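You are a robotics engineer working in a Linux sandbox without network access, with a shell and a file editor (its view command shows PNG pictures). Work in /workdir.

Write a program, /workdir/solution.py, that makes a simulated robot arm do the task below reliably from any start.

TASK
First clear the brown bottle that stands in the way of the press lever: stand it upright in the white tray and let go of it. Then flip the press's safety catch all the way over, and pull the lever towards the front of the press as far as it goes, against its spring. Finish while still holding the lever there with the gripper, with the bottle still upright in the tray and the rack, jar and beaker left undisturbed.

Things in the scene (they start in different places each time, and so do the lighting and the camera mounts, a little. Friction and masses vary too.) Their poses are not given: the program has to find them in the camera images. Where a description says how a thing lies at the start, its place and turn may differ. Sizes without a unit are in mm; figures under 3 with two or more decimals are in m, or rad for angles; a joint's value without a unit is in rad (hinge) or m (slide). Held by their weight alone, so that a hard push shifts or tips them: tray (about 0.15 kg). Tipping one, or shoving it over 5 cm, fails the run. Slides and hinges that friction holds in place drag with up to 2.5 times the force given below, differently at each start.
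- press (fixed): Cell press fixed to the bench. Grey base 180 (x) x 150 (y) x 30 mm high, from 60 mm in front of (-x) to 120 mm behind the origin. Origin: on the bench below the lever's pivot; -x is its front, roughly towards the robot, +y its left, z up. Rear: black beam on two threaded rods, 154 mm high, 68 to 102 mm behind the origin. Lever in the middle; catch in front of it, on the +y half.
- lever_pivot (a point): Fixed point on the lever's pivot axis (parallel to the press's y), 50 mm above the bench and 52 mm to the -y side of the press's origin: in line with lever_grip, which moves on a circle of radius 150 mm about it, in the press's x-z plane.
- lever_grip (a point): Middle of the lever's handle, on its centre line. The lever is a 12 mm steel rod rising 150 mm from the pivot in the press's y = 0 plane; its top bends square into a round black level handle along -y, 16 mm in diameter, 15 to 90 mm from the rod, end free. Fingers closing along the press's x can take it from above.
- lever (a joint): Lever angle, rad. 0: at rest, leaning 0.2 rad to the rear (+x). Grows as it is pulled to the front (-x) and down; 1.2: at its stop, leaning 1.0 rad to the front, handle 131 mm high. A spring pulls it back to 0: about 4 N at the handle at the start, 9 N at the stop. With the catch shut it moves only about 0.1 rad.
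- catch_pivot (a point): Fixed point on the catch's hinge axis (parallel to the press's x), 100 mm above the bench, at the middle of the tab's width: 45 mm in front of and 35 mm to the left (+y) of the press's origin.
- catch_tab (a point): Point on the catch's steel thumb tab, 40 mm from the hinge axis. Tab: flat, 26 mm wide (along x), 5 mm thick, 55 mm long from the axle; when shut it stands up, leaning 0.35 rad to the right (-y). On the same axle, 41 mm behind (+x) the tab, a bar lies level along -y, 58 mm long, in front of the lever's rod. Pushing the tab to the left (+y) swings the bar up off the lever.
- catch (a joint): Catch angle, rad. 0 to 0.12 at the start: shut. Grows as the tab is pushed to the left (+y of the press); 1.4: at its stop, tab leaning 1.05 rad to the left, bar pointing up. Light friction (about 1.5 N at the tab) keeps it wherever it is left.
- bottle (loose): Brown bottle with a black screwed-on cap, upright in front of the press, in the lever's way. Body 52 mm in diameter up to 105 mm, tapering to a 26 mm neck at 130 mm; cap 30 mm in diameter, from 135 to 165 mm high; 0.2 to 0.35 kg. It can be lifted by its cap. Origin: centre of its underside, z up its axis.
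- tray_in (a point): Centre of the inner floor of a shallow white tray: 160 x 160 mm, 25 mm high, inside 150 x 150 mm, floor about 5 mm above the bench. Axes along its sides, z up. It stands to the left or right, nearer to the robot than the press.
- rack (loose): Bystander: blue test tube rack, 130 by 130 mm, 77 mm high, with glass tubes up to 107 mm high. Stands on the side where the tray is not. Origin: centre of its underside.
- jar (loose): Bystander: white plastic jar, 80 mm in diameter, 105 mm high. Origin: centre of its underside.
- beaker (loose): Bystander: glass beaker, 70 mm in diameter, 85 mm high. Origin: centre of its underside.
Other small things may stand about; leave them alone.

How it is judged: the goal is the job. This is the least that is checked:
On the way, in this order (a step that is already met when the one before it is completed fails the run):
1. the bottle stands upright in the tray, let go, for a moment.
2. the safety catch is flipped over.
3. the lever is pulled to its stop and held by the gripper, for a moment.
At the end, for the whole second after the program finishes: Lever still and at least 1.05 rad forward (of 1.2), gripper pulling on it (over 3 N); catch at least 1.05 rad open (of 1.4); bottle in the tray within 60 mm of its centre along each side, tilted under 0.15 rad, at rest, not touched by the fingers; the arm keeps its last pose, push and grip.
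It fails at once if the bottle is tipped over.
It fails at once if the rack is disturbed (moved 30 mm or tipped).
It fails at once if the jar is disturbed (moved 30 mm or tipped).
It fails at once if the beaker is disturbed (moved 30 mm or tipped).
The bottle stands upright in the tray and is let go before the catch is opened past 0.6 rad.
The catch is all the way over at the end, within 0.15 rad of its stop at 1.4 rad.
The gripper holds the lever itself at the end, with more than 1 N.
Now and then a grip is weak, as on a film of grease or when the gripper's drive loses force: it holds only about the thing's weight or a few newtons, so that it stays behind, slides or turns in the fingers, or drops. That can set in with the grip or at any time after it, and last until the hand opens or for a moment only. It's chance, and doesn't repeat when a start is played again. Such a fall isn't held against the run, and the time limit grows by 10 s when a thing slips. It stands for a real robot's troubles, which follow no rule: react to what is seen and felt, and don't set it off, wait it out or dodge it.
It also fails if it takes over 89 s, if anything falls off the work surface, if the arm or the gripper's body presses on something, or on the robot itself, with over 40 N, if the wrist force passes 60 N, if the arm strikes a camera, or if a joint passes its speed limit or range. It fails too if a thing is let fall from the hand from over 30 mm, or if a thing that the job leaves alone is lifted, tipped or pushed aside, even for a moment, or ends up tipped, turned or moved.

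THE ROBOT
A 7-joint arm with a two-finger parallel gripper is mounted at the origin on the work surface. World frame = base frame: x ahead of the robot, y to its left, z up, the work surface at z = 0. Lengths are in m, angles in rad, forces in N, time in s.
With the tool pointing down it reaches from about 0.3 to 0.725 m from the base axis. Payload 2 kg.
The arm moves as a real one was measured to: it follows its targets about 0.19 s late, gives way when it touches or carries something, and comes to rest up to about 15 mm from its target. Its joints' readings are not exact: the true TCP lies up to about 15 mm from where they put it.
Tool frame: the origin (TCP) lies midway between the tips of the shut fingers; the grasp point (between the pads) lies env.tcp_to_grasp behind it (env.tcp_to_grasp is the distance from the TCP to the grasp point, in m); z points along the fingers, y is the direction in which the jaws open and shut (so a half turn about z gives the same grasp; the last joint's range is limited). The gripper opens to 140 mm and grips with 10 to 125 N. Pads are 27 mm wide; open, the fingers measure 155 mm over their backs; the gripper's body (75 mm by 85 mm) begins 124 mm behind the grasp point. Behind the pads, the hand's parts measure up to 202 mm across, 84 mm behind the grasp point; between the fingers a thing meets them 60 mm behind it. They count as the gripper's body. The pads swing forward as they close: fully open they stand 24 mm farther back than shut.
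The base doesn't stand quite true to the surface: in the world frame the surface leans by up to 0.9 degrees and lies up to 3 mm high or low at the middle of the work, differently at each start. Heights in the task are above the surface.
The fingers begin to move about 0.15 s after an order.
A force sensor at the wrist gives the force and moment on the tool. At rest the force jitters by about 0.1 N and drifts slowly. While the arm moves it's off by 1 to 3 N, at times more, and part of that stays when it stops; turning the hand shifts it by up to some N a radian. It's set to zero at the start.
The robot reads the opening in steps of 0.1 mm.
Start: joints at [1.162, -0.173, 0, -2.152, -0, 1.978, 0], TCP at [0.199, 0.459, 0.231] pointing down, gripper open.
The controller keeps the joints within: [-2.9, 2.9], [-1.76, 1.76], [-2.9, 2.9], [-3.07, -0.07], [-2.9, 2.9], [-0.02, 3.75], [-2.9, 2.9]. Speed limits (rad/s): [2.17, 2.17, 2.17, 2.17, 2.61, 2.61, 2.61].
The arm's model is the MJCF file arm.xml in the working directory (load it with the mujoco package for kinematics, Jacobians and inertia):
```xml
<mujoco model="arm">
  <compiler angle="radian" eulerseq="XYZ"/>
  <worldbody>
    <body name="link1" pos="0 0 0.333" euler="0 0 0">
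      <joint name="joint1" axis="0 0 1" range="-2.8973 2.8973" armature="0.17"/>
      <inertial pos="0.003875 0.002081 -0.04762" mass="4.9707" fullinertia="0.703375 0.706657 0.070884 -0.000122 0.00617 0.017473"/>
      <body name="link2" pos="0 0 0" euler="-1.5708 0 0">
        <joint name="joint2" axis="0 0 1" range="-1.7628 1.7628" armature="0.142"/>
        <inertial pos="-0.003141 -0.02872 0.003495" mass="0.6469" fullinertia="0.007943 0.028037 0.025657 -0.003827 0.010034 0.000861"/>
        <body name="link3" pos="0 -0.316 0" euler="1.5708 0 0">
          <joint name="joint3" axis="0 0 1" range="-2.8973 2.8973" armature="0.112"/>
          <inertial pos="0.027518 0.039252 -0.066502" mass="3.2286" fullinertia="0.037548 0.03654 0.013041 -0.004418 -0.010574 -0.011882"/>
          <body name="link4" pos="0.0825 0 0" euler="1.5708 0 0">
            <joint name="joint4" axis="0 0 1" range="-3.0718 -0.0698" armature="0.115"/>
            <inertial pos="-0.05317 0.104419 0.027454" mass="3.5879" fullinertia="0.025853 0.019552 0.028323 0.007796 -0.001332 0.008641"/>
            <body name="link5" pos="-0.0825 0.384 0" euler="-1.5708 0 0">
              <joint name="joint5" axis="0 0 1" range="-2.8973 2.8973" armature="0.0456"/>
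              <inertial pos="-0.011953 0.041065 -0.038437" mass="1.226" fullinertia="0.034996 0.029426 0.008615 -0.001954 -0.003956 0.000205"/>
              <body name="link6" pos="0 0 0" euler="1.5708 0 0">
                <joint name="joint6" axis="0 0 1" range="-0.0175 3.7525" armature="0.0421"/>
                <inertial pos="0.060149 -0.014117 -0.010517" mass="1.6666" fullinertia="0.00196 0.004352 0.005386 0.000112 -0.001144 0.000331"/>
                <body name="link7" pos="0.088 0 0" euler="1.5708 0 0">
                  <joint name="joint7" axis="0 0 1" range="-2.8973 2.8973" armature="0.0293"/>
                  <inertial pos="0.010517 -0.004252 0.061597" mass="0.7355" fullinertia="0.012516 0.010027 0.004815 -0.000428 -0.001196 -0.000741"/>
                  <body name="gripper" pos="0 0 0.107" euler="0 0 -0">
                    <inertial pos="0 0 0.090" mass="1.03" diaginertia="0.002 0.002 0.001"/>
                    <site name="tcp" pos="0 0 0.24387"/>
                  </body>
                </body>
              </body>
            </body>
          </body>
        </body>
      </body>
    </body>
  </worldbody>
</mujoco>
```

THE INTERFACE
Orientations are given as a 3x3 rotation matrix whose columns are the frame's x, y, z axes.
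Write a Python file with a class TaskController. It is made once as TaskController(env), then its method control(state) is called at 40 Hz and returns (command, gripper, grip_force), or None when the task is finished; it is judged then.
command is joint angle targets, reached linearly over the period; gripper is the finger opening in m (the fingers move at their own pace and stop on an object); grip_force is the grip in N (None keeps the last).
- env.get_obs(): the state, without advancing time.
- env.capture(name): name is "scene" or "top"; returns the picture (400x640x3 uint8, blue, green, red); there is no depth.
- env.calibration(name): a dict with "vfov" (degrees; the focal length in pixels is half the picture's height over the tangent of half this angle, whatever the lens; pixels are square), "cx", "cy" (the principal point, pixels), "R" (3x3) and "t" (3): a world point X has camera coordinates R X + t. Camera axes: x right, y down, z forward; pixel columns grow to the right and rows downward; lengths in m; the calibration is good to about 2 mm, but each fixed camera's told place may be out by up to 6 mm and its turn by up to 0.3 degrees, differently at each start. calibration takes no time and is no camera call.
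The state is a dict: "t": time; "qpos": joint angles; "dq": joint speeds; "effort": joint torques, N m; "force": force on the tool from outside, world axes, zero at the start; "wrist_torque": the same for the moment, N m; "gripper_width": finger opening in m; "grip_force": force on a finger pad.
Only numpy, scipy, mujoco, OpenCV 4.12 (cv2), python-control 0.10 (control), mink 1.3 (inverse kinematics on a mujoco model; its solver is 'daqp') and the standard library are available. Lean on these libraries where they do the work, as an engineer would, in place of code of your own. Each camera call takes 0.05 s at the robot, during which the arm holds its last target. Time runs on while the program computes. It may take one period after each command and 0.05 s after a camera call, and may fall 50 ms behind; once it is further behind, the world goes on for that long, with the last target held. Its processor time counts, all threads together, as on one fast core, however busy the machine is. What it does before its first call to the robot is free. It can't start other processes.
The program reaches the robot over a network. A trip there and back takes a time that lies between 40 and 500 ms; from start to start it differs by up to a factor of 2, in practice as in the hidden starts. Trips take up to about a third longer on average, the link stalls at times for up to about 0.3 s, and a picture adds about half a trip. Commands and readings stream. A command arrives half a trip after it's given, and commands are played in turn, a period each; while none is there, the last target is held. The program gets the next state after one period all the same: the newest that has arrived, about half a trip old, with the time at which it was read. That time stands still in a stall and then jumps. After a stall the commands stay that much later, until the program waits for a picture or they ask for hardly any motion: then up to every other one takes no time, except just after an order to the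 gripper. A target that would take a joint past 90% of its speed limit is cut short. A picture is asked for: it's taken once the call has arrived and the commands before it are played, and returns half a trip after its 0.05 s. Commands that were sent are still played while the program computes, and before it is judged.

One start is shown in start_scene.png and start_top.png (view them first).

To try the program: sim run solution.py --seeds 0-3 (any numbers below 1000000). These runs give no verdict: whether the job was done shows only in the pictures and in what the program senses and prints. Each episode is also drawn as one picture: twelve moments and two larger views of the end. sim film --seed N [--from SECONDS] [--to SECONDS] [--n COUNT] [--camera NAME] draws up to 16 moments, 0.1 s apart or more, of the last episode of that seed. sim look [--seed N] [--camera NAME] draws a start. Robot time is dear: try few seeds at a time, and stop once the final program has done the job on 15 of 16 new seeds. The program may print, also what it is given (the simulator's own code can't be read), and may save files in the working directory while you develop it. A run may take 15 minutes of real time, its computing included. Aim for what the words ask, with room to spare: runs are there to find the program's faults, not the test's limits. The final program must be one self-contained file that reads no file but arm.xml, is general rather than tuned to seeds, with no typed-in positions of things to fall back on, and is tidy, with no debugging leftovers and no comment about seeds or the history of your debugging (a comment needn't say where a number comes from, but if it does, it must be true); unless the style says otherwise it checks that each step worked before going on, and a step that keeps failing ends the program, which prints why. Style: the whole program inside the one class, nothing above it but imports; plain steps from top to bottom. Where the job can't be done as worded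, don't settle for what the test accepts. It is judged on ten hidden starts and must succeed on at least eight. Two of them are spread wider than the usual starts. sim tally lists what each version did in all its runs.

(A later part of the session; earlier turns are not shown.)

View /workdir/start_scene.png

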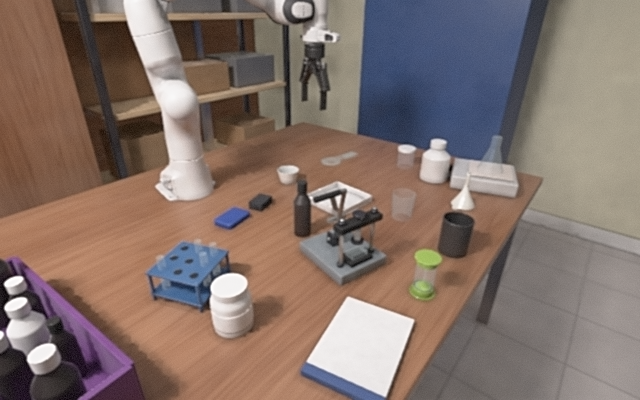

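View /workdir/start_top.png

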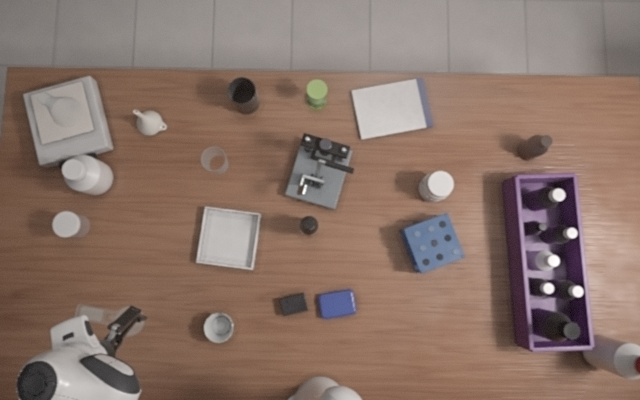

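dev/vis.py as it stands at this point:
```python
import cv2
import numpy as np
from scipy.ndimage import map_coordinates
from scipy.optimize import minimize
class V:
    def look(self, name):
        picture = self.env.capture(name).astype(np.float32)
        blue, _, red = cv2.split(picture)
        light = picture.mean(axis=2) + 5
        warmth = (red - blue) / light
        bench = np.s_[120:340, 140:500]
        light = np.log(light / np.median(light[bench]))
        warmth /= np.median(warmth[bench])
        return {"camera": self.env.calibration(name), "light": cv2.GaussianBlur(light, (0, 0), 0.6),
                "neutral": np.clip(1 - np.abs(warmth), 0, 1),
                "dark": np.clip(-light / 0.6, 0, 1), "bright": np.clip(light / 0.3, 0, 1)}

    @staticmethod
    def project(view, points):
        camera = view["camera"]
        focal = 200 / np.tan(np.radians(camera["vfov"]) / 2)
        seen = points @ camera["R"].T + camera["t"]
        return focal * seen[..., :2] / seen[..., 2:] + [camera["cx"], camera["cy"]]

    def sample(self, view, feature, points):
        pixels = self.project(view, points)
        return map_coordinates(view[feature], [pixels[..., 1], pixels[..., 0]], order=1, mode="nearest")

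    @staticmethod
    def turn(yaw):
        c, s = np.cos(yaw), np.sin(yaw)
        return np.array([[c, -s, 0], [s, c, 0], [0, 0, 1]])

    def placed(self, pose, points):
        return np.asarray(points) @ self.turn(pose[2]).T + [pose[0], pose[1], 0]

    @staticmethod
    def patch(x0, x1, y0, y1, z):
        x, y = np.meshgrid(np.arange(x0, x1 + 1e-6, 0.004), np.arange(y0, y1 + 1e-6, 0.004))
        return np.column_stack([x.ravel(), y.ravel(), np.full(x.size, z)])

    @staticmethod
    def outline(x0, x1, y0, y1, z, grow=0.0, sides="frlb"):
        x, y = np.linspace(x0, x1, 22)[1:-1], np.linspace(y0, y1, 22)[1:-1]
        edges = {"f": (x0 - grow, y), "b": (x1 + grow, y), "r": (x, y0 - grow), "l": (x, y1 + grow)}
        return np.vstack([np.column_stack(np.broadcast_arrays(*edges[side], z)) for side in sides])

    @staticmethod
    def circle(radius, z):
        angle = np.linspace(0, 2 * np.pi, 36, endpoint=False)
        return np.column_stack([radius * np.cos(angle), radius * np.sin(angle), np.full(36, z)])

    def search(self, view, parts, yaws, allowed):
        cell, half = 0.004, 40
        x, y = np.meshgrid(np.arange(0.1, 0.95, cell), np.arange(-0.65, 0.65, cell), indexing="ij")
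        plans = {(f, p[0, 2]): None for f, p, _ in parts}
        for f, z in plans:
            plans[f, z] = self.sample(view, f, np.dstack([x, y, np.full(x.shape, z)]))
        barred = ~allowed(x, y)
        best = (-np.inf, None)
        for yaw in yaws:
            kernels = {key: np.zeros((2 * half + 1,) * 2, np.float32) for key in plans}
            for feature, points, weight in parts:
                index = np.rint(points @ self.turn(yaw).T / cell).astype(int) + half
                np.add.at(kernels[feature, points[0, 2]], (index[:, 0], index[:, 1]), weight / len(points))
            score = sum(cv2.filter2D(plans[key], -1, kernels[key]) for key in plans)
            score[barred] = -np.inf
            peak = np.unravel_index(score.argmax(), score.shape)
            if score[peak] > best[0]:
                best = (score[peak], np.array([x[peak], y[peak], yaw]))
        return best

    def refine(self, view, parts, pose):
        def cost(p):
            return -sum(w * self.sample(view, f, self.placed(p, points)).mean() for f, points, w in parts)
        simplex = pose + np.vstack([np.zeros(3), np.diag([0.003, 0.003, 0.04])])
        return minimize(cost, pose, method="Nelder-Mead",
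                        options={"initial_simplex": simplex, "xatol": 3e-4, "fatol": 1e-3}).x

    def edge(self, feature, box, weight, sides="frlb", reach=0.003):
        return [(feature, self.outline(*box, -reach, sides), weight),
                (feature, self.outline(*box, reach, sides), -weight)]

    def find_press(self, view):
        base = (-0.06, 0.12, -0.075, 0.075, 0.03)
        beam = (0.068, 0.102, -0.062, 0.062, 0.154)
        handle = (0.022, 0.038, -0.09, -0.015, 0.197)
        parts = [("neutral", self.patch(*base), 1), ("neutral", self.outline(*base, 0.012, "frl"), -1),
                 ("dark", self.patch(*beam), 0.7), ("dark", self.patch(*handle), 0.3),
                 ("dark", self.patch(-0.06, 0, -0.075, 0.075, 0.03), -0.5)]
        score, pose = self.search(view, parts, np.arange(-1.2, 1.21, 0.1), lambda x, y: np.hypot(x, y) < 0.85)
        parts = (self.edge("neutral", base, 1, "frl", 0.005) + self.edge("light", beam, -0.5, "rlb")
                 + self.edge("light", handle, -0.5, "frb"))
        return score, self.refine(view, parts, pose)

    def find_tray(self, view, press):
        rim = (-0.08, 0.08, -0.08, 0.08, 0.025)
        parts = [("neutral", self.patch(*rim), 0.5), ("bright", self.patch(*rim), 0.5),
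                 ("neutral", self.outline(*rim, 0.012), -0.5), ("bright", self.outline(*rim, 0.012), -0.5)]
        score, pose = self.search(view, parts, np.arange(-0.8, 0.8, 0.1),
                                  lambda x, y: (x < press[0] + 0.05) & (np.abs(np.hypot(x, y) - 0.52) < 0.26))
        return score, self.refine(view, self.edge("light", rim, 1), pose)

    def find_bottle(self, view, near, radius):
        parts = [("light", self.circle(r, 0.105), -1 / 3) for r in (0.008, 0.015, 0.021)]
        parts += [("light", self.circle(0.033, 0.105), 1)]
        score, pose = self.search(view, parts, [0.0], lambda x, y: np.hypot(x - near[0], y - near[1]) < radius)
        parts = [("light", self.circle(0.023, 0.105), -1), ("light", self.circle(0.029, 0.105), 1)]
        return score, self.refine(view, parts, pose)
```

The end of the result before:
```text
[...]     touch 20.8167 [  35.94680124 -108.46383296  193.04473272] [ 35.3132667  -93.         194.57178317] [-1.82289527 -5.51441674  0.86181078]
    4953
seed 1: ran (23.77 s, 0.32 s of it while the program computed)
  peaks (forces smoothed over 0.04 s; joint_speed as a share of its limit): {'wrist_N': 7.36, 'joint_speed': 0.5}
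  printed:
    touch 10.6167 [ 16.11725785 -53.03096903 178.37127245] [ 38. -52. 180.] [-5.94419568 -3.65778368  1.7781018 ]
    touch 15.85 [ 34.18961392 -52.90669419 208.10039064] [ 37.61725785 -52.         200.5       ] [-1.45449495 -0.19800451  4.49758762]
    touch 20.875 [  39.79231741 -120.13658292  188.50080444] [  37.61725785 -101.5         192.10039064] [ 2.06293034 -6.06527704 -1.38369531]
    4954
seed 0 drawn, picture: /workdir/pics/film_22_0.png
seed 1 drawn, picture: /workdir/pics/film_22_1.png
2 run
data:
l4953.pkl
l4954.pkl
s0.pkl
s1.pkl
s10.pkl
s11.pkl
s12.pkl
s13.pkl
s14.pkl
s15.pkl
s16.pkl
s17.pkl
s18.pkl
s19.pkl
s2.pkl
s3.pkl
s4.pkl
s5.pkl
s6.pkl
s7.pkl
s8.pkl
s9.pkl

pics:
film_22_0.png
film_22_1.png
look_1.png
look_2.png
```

```bash
cd /workdir; cat > dev/plot.py <<'E'
import cv2,numpy as np
def plot(t,panels,fn,W=1800,H=230):
    ims=[]
    for name,Y in panels:
        Y=np.asarray(Y,float).reshape(len(t),-1); im=np.full((H,W,3),255,'uint8')
        lo,hi=np.nanmin(Y),np.nanmax(Y)+1e-9
        X=lambda x:(50+(x-t[0])/(t[-1]-t[0])*(W-60)); F=lambda y:H-15-(y-lo)/(hi-lo)*(H-30)
        for s in range(int(t[0])+1,int(t[-1])+1):
            cv2.line(im,(int(X(s)),0),(int(X(s)),H),(230,230,230)); cv2.putText(im,str(s),(int(X(s)),H-2),0,.35,(0,0,0))
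        st=10**np.floor(np.log10((hi-lo)/2)); st*=1 if (hi-lo)/st<9 else 2
        for y in np.arange(np.ceil(lo/st)*st,hi,st):
            cv2.line(im,(50,int(F(y))),(W,int(F(y))),(215,215,215)); cv2.putText(im,'%.3g'%y,(0,int(F(y))),0,.4,(0,0,0))
        for k in range(Y.shape[1]):
            cv2.polylines(im,[np.c_[X(t),F(Y[:,k])].astype('int32')],False,[(0,0,255),(0,160,0),(255,0,0),(0,0,0),(200,0,200),(0,180,220),(200,200,0)][k%7],1,cv2.LINE_AA)
        cv2.putText(im,name,(60,14),0,.5,(0,0,0)); ims.append(im)
    cv2.imwrite(fn,np.vstack(ims))
E
python - <<'E'
import sys;sys.path.insert(0,'dev')
from plot import *;import pickle
L=pickle.load(open('data/l4953.pkl','rb'));g=lambda k:np.array([l[k] for l in L])
t=g('t');m=t>4
plot(t[m],[('pc,pm',1000*(np.c_[g('pc'),g('pm')]-np.r_[g('pc')[-1],g('pc')[-1]])[m]),('pm-pc',np.clip(1000*(g('pm')-g('pc'))[m],-25,25)),('q-cmd mrad',np.clip(1000*(g('qpos')-g('cmd'))[m],-40,40)),('F',g('force')[m]),('M',g('wrist_torque')[m])],'dev/z.png')
print(g('gripper_width')[:60].round(3), np.diff(t)[:80].round(3))
E
```

View /workdir/dev/z.png

View /workdir/pics/film_22_0.png

```text
[0.14  0.14  0.14  0.14  0.14  0.14  0.14  0.14  0.14  0.138 0.132 0.126
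 0.12  0.114 0.107 0.101 0.095 0.088 0.082 0.076 0.07  0.063 0.057 0.051
 0.045 0.039 0.032 0.026 0.02  0.013 0.007 0.002 0.001 0.    0.    0.
 0.    0.    0.    0.    0.    0.    0.    0.    0.    0.    0.    0.
 0.    0.    0.    0.    0.    0.    0.    0.    0.    0.    0.    0.   ] [0.392 0.025 0.025 0.025 0.025 0.025 0.025 0.025 0.025 0.025 0.025 0.025
 0.025 0.025 0.025 0.025 0.025 0.025 0.025 0.025 0.025 0.025 0.025 0.025
 0.025 0.025 0.025 0.025 0.025 0.025 0.025 0.017 0.033 0.025 0.025 0.025
 0.025 0.025 0.025 0.025 0.025 0.025 0.025 0.025 0.025 0.025 0.025 0.025
 0.025 0.025 0.025 0.025 0.025 0.025 0.025 0.025 0.025 0.025 0.025 0.025
 0.025 0.025 0.025 0.025 0.025 0.025 0.025 0.025 0.025 0.025 0.025 0.025
 0.025 0.025 0.025 0.025 0.025 0.025 0.025 0.017]
```

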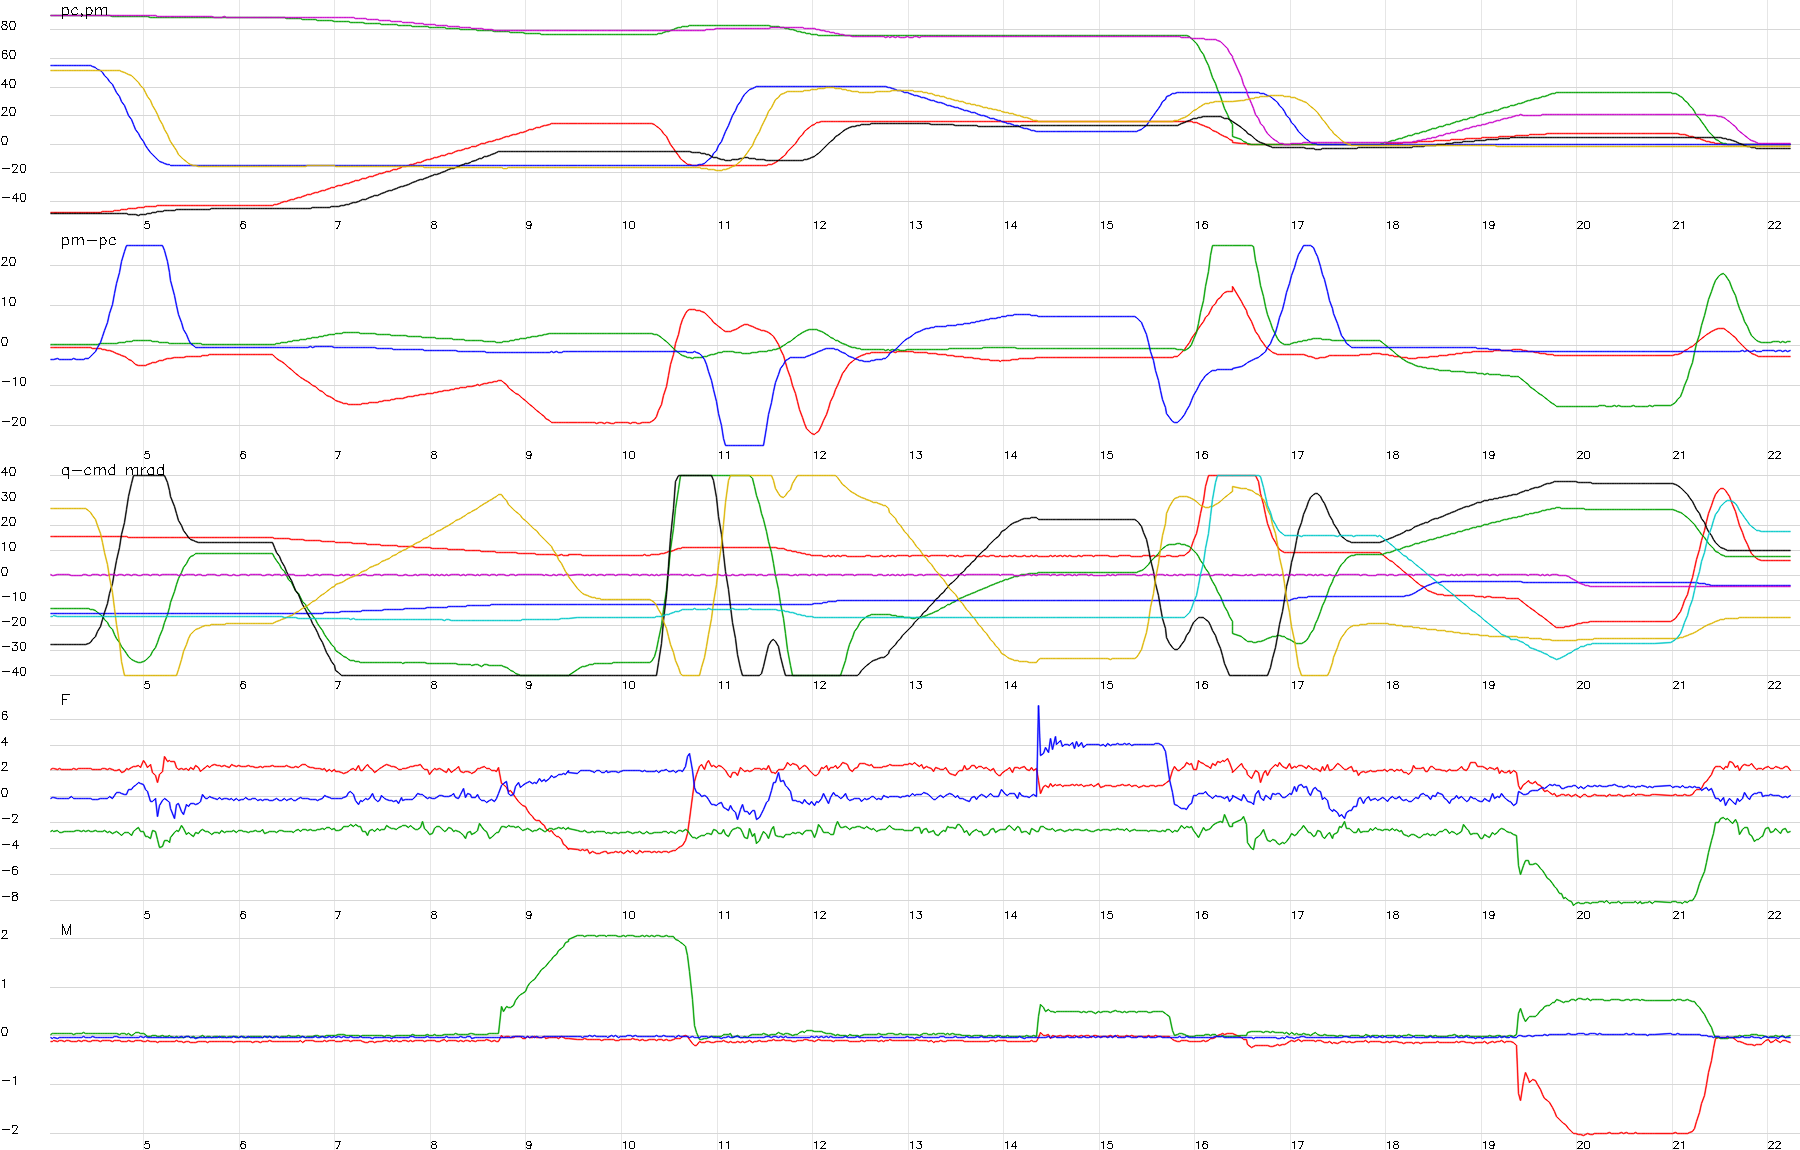

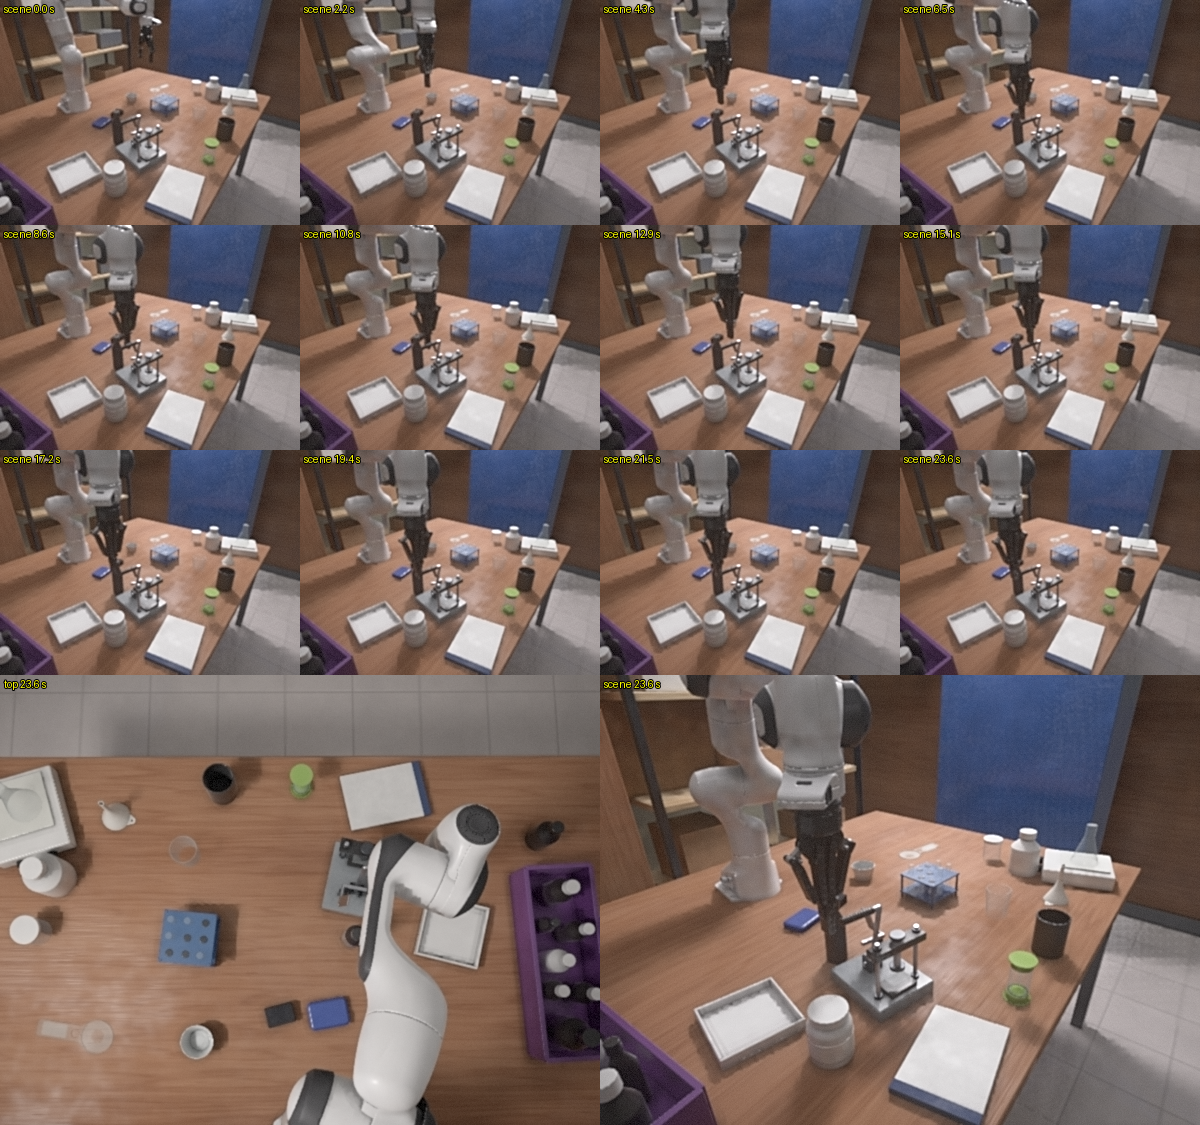

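```bash
cd /workdir; cat > solution.py <<'E'
from collections import deque

import cv2
import mink
import mujoco
import numpy as np
from scipy.ndimage import map_coordinates
from scipy.optimize import minimize
from scipy.spatial.transform import Rotation


class TaskController:
    """Stands the bottle in the tray, flips the catch, then pulls the lever and holds it.

    The top camera finds the things. Three light touches on the lever's handle then give the
    shift between where the camera puts them and where the joint readings do. The steps are
    generators that yield once per control period. Lengths are in m, forces in N.
    """

    PERIOD = 0.025
    TRIES = 3
    X, Y, Z = np.eye(3)

    # The hand
    PAD_HALF_WIDTH = 0.0135
    FINGER_THICKNESS = 0.0075
    SENSOR_TO_PADS = 0.33
    TRAVEL_HEIGHT = 0.26

    # The press, in its own frame
    LEVER_PIVOT = np.array([0, -0.052, 0.05])
    LEVER_LENGTH, LEVER_LEAN, LEVER_STOP = 0.15, 0.2, 1.2
    HANDLE_RADIUS, HANDLE_END = 0.008, -0.09
    CATCH_PIVOT = np.array([-0.045, 0.035, 0.1])
    TAB_STOP_LEAN, TAB_HALF_THICKNESS = 1.05, 0.0025

    # The bottle
    CAP_WIDTH = 0.03
    CAP_TIP_HEIGHT = 0.137
    CARRY_LIFT = 0.055

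    class Failed(Exception):
        """A step can't be done; the program ends."""

    def __init__(self, env):
        self.env = env
        model = mujoco.MjModel.from_xml_path("arm.xml")
        model.jnt_range[3, 1] = -0.85  # keeps the elbow from stretching straight
        self.commanded = mink.Configuration(model)
        self.measured = mink.Configuration(model)
        self.tool_task = mink.FrameTask("tcp", "site", position_cost=1.0, orientation_cost=0.1)
        self.elbow_task = mink.PostureTask(model, cost=[0, 0, 0.02, 0, 0, 0, 0])
        self.elbow_task.set_target(np.zeros(7))
        self.limits = [mink.ConfigurationLimit(model)]

        self.recent = deque(maxlen=5)
        self.sense(env.get_obs())
        self.commanded.update(self.state["qpos"])
        self.target, self.attitude = self.tcp, self.tcp_attitude
        self.opening, self.grip = self.state["gripper_width"], 40.0
        self.tare = np.zeros(3)
        self.shift = np.zeros(3)
        self.script = self.job()

    def control(self, state):
        self.sense(state)
        try:
            if np.linalg.norm(state["force"]) > 45:
                raise self.Failed("the hand presses on something too hard")
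            next(self.script)
        except StopIteration:
            print(f"Done after {state['t']:.1f} s: holding the lever at its stop.")
            return None
        except self.Failed as reason:
            print(f"Stopped after {state['t']:.1f} s: {reason}.")
            return None
        return self.joint_targets(), self.opening, self.grip

    # ---------------------------------------------------------------- the job

    def job(self):
        view = self.look()
        self.press = self.find_press(view)
        self.axes = self.turn(self.press[2])
        self.tray = self.find_tray(view)
        bottle = self.find_bottle(view, self.placed(self.press, [-0.125, -0.03, 0]), 0.075)

        yield from self.feel_handle()
        yield from self.clear_bottle(bottle)
        yield from self.flip_catch()
        yield from self.pull_lever()

    def feel_handle(self):
        """Touches the resting handle's front, top and free end with the shut fingers."""
        x, y, z = self.handle_at(0)
        front = x - self.HANDLE_RADIUS - self.PAD_HALF_WIDTH
        top = z + self.HANDLE_RADIUS
        end = self.HANDLE_END - self.FINGER_THICKNESS
        self.opening = 0.0

        yield from self.swing(self.at(front - 0.03, y, self.TRAVEL_HEIGHT), self.pointing_down(0))
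        yield from self.move(self.at(front - 0.03, y, z - 0.02))
        yield from self.touch_and_shift(0, 1, front, 0.075)

        yield from self.move(self.at(front - 0.012, y, z - 0.02))
        yield from self.move(self.at(front - 0.012, y, top + 0.028))
        yield from self.move(self.at(x, y, top + 0.028))
        yield from self.touch_and_shift(2, -1, top, 0.065)

        yield from self.move(self.at(x, y, top + 0.018))
        yield from self.move(self.at(x, end - 0.035, top + 0.018))
        yield from self.move(self.at(x, end - 0.035, z - 0.012))
        yield from self.touch_and_shift(1, 1, end, 0.075)

        yield from self.move(self.at(x, end - 0.012, z - 0.012))
        yield from self.rise()

    def touch_and_shift(self, axis, sign, expected, travel):
        yield from self.rest()
        self.zero_load()
        if not (yield from self.touch(sign * self.axes[:, axis], travel, 2.5)):
            raise self.Failed("the lever's handle is not where the camera saw it")
        error = self.in_press_frame(self.tcp)[axis] - expected
        self.shift = self.shift + error * self.axes[:, axis]

    def clear_bottle(self, bottle):
        for _ in range(self.TRIES + 1):
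            if (yield from self.pick_bottle(bottle)) and (yield from self.carry_bottle()):
                yield from self.lower_bottle()
            else:
                print(f"The bottle slipped at {self.state['t']:.1f} s.")
            left_at = self.tcp - self.shift
            yield from self.let_go()
            yield from self.stand_aside(left_at)
            bottle = self.find_bottle(self.look(), left_at, 0.09)
            if np.abs((bottle - [*self.tray[:2], 0]) @ self.turn(self.tray[2])).max() < 0.045:
                return
        raise self.Failed("the bottle could not be brought into the tray")

    def pick_bottle(self, bottle):
        cap = bottle + self.shift + self.CAP_TIP_HEIGHT * self.Z
        self.opening = 0.085
        yield from self.swing([*cap[:2], self.TRAVEL_HEIGHT + self.shift[2]], self.pointing_down(0))
        yield from self.move(cap)
        yield from self.settle(cap)
        self.zero_load()
        if not (yield from self.grasp(self.CAP_WIDTH, 50)):
            return False
        yield from self.move(self.target + (self.CARRY_LIFT + 0.005) * self.Z, speed=0.08)
        yield from self.rest()
        return self.holds(self.CAP_WIDTH)

    def carry_bottle(self):
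        for x, y in self.route_to_tray():
            yield from self.move([x, y, self.target[2]], speed=0.1,
                                 until=lambda: not self.holds(self.CAP_WIDTH))
            if not self.holds(self.CAP_WIDTH):
                return False
        yield from self.rest()
        return self.holds(self.CAP_WIDTH)

    def route_to_tray(self):
        """The way to the tray, by a front corner of the press if the straight line passes too near."""
        start = self.in_press_frame(self.target)
        goal = self.in_press_frame(np.array([*self.tray[:2], 0]) + self.shift)
        line = np.linspace(start, goal, 50)
        near = (line[:, 0] > -0.105) & (np.abs(line[:, 1]) < 0.12)
        corners = [[min(start[0], -0.115), np.sign(goal[1]) * 0.12, 0]] if near.any() else []
        return [self.at(*point)[:2] for point in corners + [goal]]

    def lower_bottle(self):
        self.zero_load()
        if (yield from self.touch(-self.Z, self.CARRY_LIFT + 0.03, 3.5)):
            yield from self.move([*self.target[:2], self.tcp[2] - 0.003])
        elif self.holds(self.CAP_WIDTH):
            raise self.Failed("the bottle did not meet the tray's floor")
        yield from self.rest()

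    def let_go(self):
        self.opening = 0.085
        yield from self.wait(2, until=lambda: self.state["gripper_width"] > 0.075)
        yield from self.rise()

    def stand_aside(self, spot):
        """Swings the arm out of the top camera's view of a spot, away from the tray's side."""
        bearing = np.arctan2(spot[1], spot[0]) - np.sign(self.tray[1]) * 0.75
        yield from self.swing(self.turn(bearing) @ [0.48, 0, self.target[2]], self.attitude)
        yield from self.rest()

    def flip_catch(self):
        self.opening = 0.0
        start = self.CATCH_PIVOT + [0, -0.05, 0.032]
        for _ in range(self.TRIES):
            yield from self.swing(self.at(*start[:2], self.TRAVEL_HEIGHT), self.pointing_down(0))
            yield from self.move(self.at(*start))
            yield from self.settle(self.at(*start), 0.004)
            self.zero_load()
            yield from self.move(self.at(*self.tip_on_tab(0)), speed=0.05)
            yield from self.follow(lambda u: self.at(*self.tip_on_tab(u * self.TAB_STOP_LEAN)), 1.2)
            onward = self.axes @ [0, np.cos(self.TAB_STOP_LEAN), -np.sin(self.TAB_STOP_LEAN)]
            stopped = yield from self.touch(onward, 0.04, 8)
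            flipped = stopped and self.tab_lean() > self.TAB_STOP_LEAN - 0.15
            yield from self.move(self.tcp - 0.012 * onward)
            yield from self.rise()
            if flipped:
                return
            print(f"The catch was not felt at its stop at {self.state['t']:.1f} s.")
        raise self.Failed("the catch would not go over")

    def tip_on_tab(self, lean, radius=0.034):
        """Where the TCP is when the fingertip's leading edge lies on the tab."""
        along, onward = np.array([[0, np.sin(lean), np.cos(lean)], [0, np.cos(lean), -np.sin(lean)]])
        return (self.CATCH_PIVOT + radius * along - self.TAB_HALF_THICKNESS * onward
                - self.FINGER_THICKNESS * self.Y)

    def tab_lean(self):
        _, y, z = self.in_press_frame(self.tcp) + self.FINGER_THICKNESS * self.Y - self.CATCH_PIVOT
        return np.arctan2(y, z) + self.TAB_HALF_THICKNESS / np.hypot(y, z)

    def pull_lever(self):
        width = 2 * self.HANDLE_RADIUS
        bearing = np.arctan2(self.press[1], self.press[0])
        attitude = self.pointing_down(np.copysign(np.pi / 2, bearing - self.press[2]))
        for _ in range(self.TRIES + 1):
            self.opening = 0.055
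            yield from self.swing(self.at(*self.handle_at(0)[:2], self.TRAVEL_HEIGHT), attitude)
            yield from self.move(self.tip_on_handle(0))
            yield from self.settle(self.tip_on_handle(0), 0.004)
            self.zero_load()
            if (yield from self.grasp(width, 40)):
                yield from self.follow(lambda u: self.tip_on_handle(u * self.LEVER_STOP), 3.5,
                                       until=lambda: np.linalg.norm(self.load) > 25)
                if (yield from self.press_lever_home()):
                    return
                print(f"The lever was not held at its stop at {self.state['t']:.1f} s.")
                reached = self.lever_angle()
                yield from self.move(self.tip_on_handle(reached))
                yield from self.follow(lambda u: self.tip_on_handle((1 - u) * reached), 2.5)
                yield from self.rest()
            self.opening = 0.055
            yield from self.wait(2, until=lambda: self.state["gripper_width"] > 0.05)
            yield from self.rise()
        raise self.Failed("the lever could not be held at its stop")

    def press_lever_home(self):
        """Pulls on until the force is well over the spring's, then checks that it all stays so."""
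        lean = self.LEVER_STOP - self.LEVER_LEAN
        onward = self.axes @ [-np.cos(lean), 0, -np.sin(lean)]
        pull = self.axes @ [-0.85, 0, -0.53]
        yield from self.touch(pull, 0.065, 17)
        yield from self.rest()
        before = self.tcp
        yield from self.wait(0.6)
        return (self.holds(2 * self.HANDLE_RADIUS) and -self.load @ onward > 11
                and self.lever_angle() > self.LEVER_STOP - 0.1 and np.linalg.norm(self.tcp - before) < 0.001)

    def handle_at(self, angle):
        lean = angle - self.LEVER_LEAN
        return self.LEVER_PIVOT + self.LEVER_LENGTH * np.array([-np.sin(lean), 0, np.cos(lean)])

    def tip_on_handle(self, angle):
        return self.at(*self.handle_at(angle)) - self.env.tcp_to_grasp * self.Z

    def lever_angle(self):
        """From how far forward the pads are, which holds even if the handle slides along them."""
        pads = self.in_press_frame(self.tcp - self.env.tcp_to_grasp * self.tcp_attitude[:, 2])
        return self.LEVER_LEAN + np.arcsin(np.clip(-pads[0] / self.LEVER_LENGTH, -1, 1))

    # ---------------------------------------------------------------- frames

    @staticmethod
    def turn(yaw):
        return Rotation.from_rotvec([0, 0, yaw]).as_matrix()

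    def placed(self, pose, points):
        """Points of a thing that stands on the bench at pose (x, y, yaw), as the camera has them."""
        return np.asarray(points) @ self.turn(pose[2]).T + [pose[0], pose[1], 0]

    def at(self, x, y, z):
        """A point of the press's frame, as the joint readings have it."""
        return self.placed(self.press, [x, y, z]) + self.shift

    def in_press_frame(self, point):
        return (point - self.at(0, 0, 0)) @ self.axes

    def pointing_down(self, yaw):
        """Hand upright; at yaw 0 the jaws close along the press's y."""
        return self.turn(self.press[2] + yaw) @ np.diag([1, -1, -1])

    # ---------------------------------------------------------------- sensing

    def sense(self, state):
        self.state = state
        self.measured.update(state["qpos"])
        pose = self.measured.get_transform_frame_to_world("tcp", "site")
        self.tcp, self.tcp_attitude = pose.translation(), pose.rotation().as_matrix()
        # With the hand upright, the moment shows sideways force on the pads with less noise.
        moment = state["wrist_torque"] / self.SENSOR_TO_PADS
        force = np.array([-moment[1], moment[0], state["force"][2]])
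        if not self.recent or state["t"] > self.recent[-1][0]:
            self.recent.append((state["t"], self.tcp, force))

    @property
    def load(self):
        return np.median([force for _, _, force in self.recent], axis=0) - self.tare

    @property
    def velocity(self):
        (t0, p0, _), (t1, p1, _) = self.recent[0], self.recent[-1]
        return (p1 - p0) / max(t1 - t0, self.PERIOD)

    def zero_load(self):
        self.tare = self.tare + self.load

    def holds(self, width):
        return abs(self.state["gripper_width"] - width) < 0.007

    # ---------------------------------------------------------------- moving

    def joint_targets(self):
        self.tool_task.set_target(
            mink.SE3.from_rotation_and_translation(mink.SO3.from_matrix(self.attitude), self.target))
        for _ in range(2):
            step = mink.solve_ik(self.commanded, [self.tool_task, self.elbow_task], 1.0, "daqp",
                                 damping=1e-4, limits=self.limits)
            self.commanded.integrate_inplace(step, 1.0)
        return self.commanded.q.copy()

    def wait(self, seconds, until=lambda: False):
        for _ in range(round(seconds / self.PERIOD)):
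            if until():
                return True
            yield
        return False

    def rest(self):
        yield from self.wait(0.3)
        yield from self.wait(1.5, until=lambda: np.linalg.norm(self.velocity) < 0.004)

    def follow(self, path, seconds, attitude=None, until=lambda: False):
        """Runs the target along path(0..1), starting and stopping smoothly."""
        first = self.attitude
        twist = Rotation.from_matrix((first if attitude is None else attitude) @ first.T).as_rotvec()
        for phase in np.linspace(0, np.pi, round(seconds / self.PERIOD) + 1)[1:]:
            if until():
                return
            share = (1 - np.cos(phase)) / 2
            self.target = path(share)
            self.attitude = Rotation.from_rotvec(share * twist).as_matrix() @ first
            yield

    def move(self, goal, speed=0.15, until=lambda: False):
        start, way = self.target, goal - self.target
        yield from self.follow(lambda u: start + u * way, 0.3 + np.linalg.norm(way) / speed, until=until)

    def rise(self):
        yield from self.move([*self.target[:2], self.TRAVEL_HEIGHT + self.shift[2]], speed=0.2)

    def swing(self, goal, attitude):
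        """Travels on an arc about the base, above everything on the bench."""
        start, end = (np.array([np.hypot(x, y), np.arctan2(y, x), z]) for x, y, z in (self.target, goal))
        twist = Rotation.from_matrix(attitude @ self.attitude.T).as_rotvec()[2]
        wrist_turn = abs(twist - (end[1] - start[1]))

        def path(share):
            radius, bearing, height = start + share * (end - start)
            return self.turn(bearing) @ [radius, 0, height]

        seconds = 0.4 + max(np.linalg.norm(goal - self.target) / 0.3, wrist_turn / 1.1)
        yield from self.follow(path, seconds, attitude)

    def settle(self, goal, tolerance=0.002):
        """Nudges the target until the arm, which sticks a little short, rests at the goal."""
        yield from self.rest()
        for _ in range(4):
            error = goal - self.tcp
            if np.linalg.norm(error) < tolerance:
                return
            yield from self.move(self.target + error)
            yield from self.rest()
        if np.linalg.norm(goal - self.tcp) > 0.01:
            raise self.Failed("something keeps the hand from its goal")

    def touch(self, direction, travel, force, speed=0.025):
        """Creeps on until the hand is halted by the given force; tells whether it was."""
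        def halted():
            return -self.load @ direction > force and self.velocity @ direction < 0.3 * speed

        for _ in range(round(travel / speed / self.PERIOD)):
            if halted():
                return True
            self.target = self.target + direction * speed * self.PERIOD
            yield
        return (yield from self.wait(0.6, until=halted))

    def grasp(self, width, force):
        self.opening, self.grip = 0.0, force
        yield from self.wait(2, until=lambda: self.state["gripper_width"] < width + 0.005)
        yield from self.wait(0.4)
        return self.holds(width)

    # ---------------------------------------------------------------- seeing

    def look(self):
        """The top camera's picture as maps that tell things from the wooden bench in any light."""
        picture = self.env.capture("top").astype(np.float32)
        light = picture.mean(axis=2) + 5
        warmth = (picture[..., 2] - picture[..., 0]) / light
        middle = np.s_[120:340, 140:500]
        light = np.log(light / np.median(light[middle]))
        return {"camera": self.env.calibration("top"),
                "light": cv2.GaussianBlur(light, (0, 0), 0.6),
                "grey": np.clip(1 - np.abs(warmth / np.median(warmth[middle])), 0, 1),
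                "dark": np.clip(-light / 0.6, 0, 1),
                "bright": np.clip(light / 0.3, 0, 1)}

    def find_press(self, view):
        base = (-0.06, 0.12, -0.075, 0.075, 0.03)
        beam = (0.068, 0.102, -0.062, 0.062, 0.154)
        handle = (0.022, 0.038, -0.09, -0.015, 0.197)
        model = [("grey", self.patch(*base), 1), ("grey", self.outline(*base, 0.012, "frl"), -1),
                 ("dark", self.patch(*beam), 0.7), ("dark", self.patch(*handle), 0.3),
                 ("dark", self.patch(-0.06, 0, -0.075, 0.075, 0.03), -0.5)]
        score, pose = self.search(view, model, np.arange(-1.2, 1.21, 0.1), lambda x, y: np.hypot(x, y) < 0.85)
        if score < 0.7:
            raise self.Failed("the press is not to be seen")
        edges = (self.edge("grey", base, 1, "frl", 0.005) + self.edge("light", beam, -0.5, "rlb")
                 + self.edge("light", handle, -0.5, "frb"))
        return self.refine(view, edges, pose)

    def find_tray(self, view):
        rim = (-0.08, 0.08, -0.08, 0.08, 0.025)
        model = [(feature, points, weight) for feature in ("grey", "bright")
                 for points, weight in ((self.patch(*rim), 0.5), (self.outline(*rim, 0.012), -0.5))]
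        score, pose = self.search(view, model, np.arange(-0.8, 0.8, 0.1),
                                  lambda x, y: (x < self.press[0] + 0.05) & (np.hypot(x, y) < 0.78))
        if score < 0.45:
            raise self.Failed("the tray is not to be seen")
        return self.refine(view, self.edge("light", rim, 1), pose)

    def find_bottle(self, view, near, radius):
        model = [("light", self.circle(r, 0.105), -1 / 3) for r in (0.008, 0.015, 0.021)]
        model += [("light", self.circle(0.033, 0.105), 1)]
        score, pose = self.search(view, model, [0.0], lambda x, y: np.hypot(x - near[0], y - near[1]) < radius)
        if score < 0.15:
            raise self.Failed("the bottle is not to be seen standing")
        edges = [("light", self.circle(0.023, 0.105), -1), ("light", self.circle(0.029, 0.105), 1)]
        return np.array([*self.refine(view, edges, pose)[:2], 0])

    def search(self, view, model, yaws, allowed):
        """Best score and pose on a grid. A model is a list of (map, level points, weight)."""
        cell, half = 0.004, 40
        x, y = np.meshgrid(np.arange(0.1, 0.95, cell), np.arange(-0.65, 0.65, cell), indexing="ij")
        layers = {(feature, points[0, 2]) for feature, points, _ in model}
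        plans = {(f, z): self.sample(view, f, np.dstack([x, y, np.full(x.shape, z)])) for f, z in layers}
        barred = ~allowed(x, y)
        best = (-np.inf, None)
        for yaw in yaws:
            kernels = {layer: np.zeros((2 * half + 1, 2 * half + 1), np.float32) for layer in layers}
            for feature, points, weight in model:
                rows, columns, _ = (np.rint(points @ self.turn(yaw).T / cell).astype(int) + half).T
                np.add.at(kernels[feature, points[0, 2]], (rows, columns), weight / len(points))
            score = sum(cv2.filter2D(plans[layer], -1, kernels[layer]) for layer in layers)
            score[barred] = -np.inf
            peak = np.unravel_index(score.argmax(), score.shape)
            if score[peak] > best[0]:
                best = (score[peak], np.array([x[peak], y[peak], yaw]))
        return best

    def refine(self, view, model, pose):
        def cost(trial):
            return -sum(weight * self.sample(view, feature, self.placed(trial, points)).mean()
                        for feature, points, weight in model)

        simplex = pose + np.vstack([np.zeros(3), np.diag([0.003, 0.003, 0.04])])
        return minimize(cost, pose, method="Nelder-Mead",
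                        options={"initial_simplex": simplex, "xatol": 3e-4, "fatol": 1e-3}).x

    @staticmethod
    def sample(view, feature, points):
        camera, image = view["camera"], view[feature]
        focal = image.shape[0] / 2 / np.tan(np.radians(camera["vfov"]) / 2)
        x, y, z = np.moveaxis(points @ camera["R"].T + camera["t"], -1, 0)
        return map_coordinates(image, [focal * y / z + camera["cy"], focal * x / z + camera["cx"]],
                               order=1, mode="nearest")

    def edge(self, feature, box, weight, sides="frlb", reach=0.003):
        """Model of a step in a map across a box's sides."""
        return [(feature, self.outline(*box, -reach, sides), weight),
                (feature, self.outline(*box, reach, sides), -weight)]

    @staticmethod
    def patch(x0, x1, y0, y1, z):
        x, y = np.meshgrid(np.arange(x0, x1 + 1e-6, 0.004), np.arange(y0, y1 + 1e-6, 0.004))
        return np.column_stack([x.ravel(), y.ravel(), np.full(x.size, z)])

    @staticmethod
    def outline(x0, x1, y0, y1, z, grow, sides="frlb"):
        """Points along a box's front, right, left and back, moved outwards by grow."""
        x, y = np.linspace(x0, x1, 22)[1:-1], np.linspace(y0, y1, 22)[1:-1]
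        lines = {"f": (x0 - grow, y), "r": (x, y0 - grow), "l": (x, y1 + grow), "b": (x1 + grow, y)}
        return np.vstack([np.column_stack(np.broadcast_arrays(*lines[side], z)) for side in sides])

    @staticmethod
    def circle(radius, z):
        angle = np.linspace(0, 2 * np.pi, 36, endpoint=False)
        return np.column_stack([radius * np.cos(angle), radius * np.sin(angle), np.full(36, z)])
E
cat > dev/exp2.py <<'E'
import sys; sys.path.insert(0,'/workdir')
import numpy as np, solution
class TaskController(solution.TaskController):
    def job(s):
        v=s.look(); s.press=s.find_press(v); s.axes=s.turn(s.press[2])
        yield from s.feel_handle()
        print('t',s.state['t'],'shift',(1000*s.shift@s.axes).round(1))
        x,y,z=s.handle_at(0)
        def t(name,p,d):
            yield from s.move(s.at(*p)); yield from s.rest(); s.zero_load()
            ok=yield from s.touch(s.axes@d,.05,2.5)
            print(name,ok,(1000*s.in_press_frame(s.tcp)).round(1),s.load.round(1),s.state['gripper_width'],(s.tcp_attitude[:,2]@s.axes).round(3))
            yield from s.move(s.at(*p))
        yield from t('deep',(x,-.12,z-.03),s.Y)
        yield from t('shallow',(x,-.115,z+.002),s.Y)
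        yield from s.rise(); s.opening=.14
        yield from s.move(s.at(x,-.037,.25))
        yield from t('open inner',(x,-.037,z-.04),s.Y)
E
sim run dev/exp2.py --seeds 0,2
```

```text
seed 0: ran (26.98 s, 0.31 s of it while the program computed)
  peaks (forces smoothed over 0.04 s; joint_speed as a share of its limit): {'wrist_N': 7.12, 'joint_speed': 0.38}
  printed:
    t 15.0167 shift [  5.8 -11.3   5.5]
    deep True [  30.8 -102.3  165.1] [-1.2 -2.6  0.5] -0.0 [-0.015  0.001 -1.   ]
    shallow True [ 35.8 -97.5 194.2] [-1.2 -2.9  0.2] -0.0 [ 0.008 -0.003 -1.   ]
    open inner True [ 28.9 -18.1 155.7] [-0.3 -3.  -0.6] 0.140052 [-0.015 -0.001 -1.   ]
    Done after 25.4 s: holding the lever at its stop.
seed 2: ran (26.96 s, 0.47 s of it while the program computed)
  peaks (forces smoothed over 0.04 s; joint_speed as a share of its limit): {'wrist_N': 6.26, 'joint_speed': 0.33}
  printed:
    t 15.0083 shift [  1.6 -10.7   4.2]
    deep True [  32.3 -102.6  163.3] [ 0.2 -2.5  0. ] -0.0 [-0.009 -0.001 -1.   ]
    shallow True [ 37.1 -97.5 194.6] [ 0.3 -2.6 -0.1] -0.0 [ 0.007 -0.006 -1.   ]
    open inner True [ 32.6 -18.2 153.3] [ 0.4 -2.7 -0.2] 0.140052 [-0.011 -0.002 -1.   ]
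    Done after 25.6 s: holding the lever at its stop.
seed 0 drawn, picture: /workdir/pics/film_24_0.png
seed 2 drawn, picture: /workdir/pics/film_24_2.png
2 run
```

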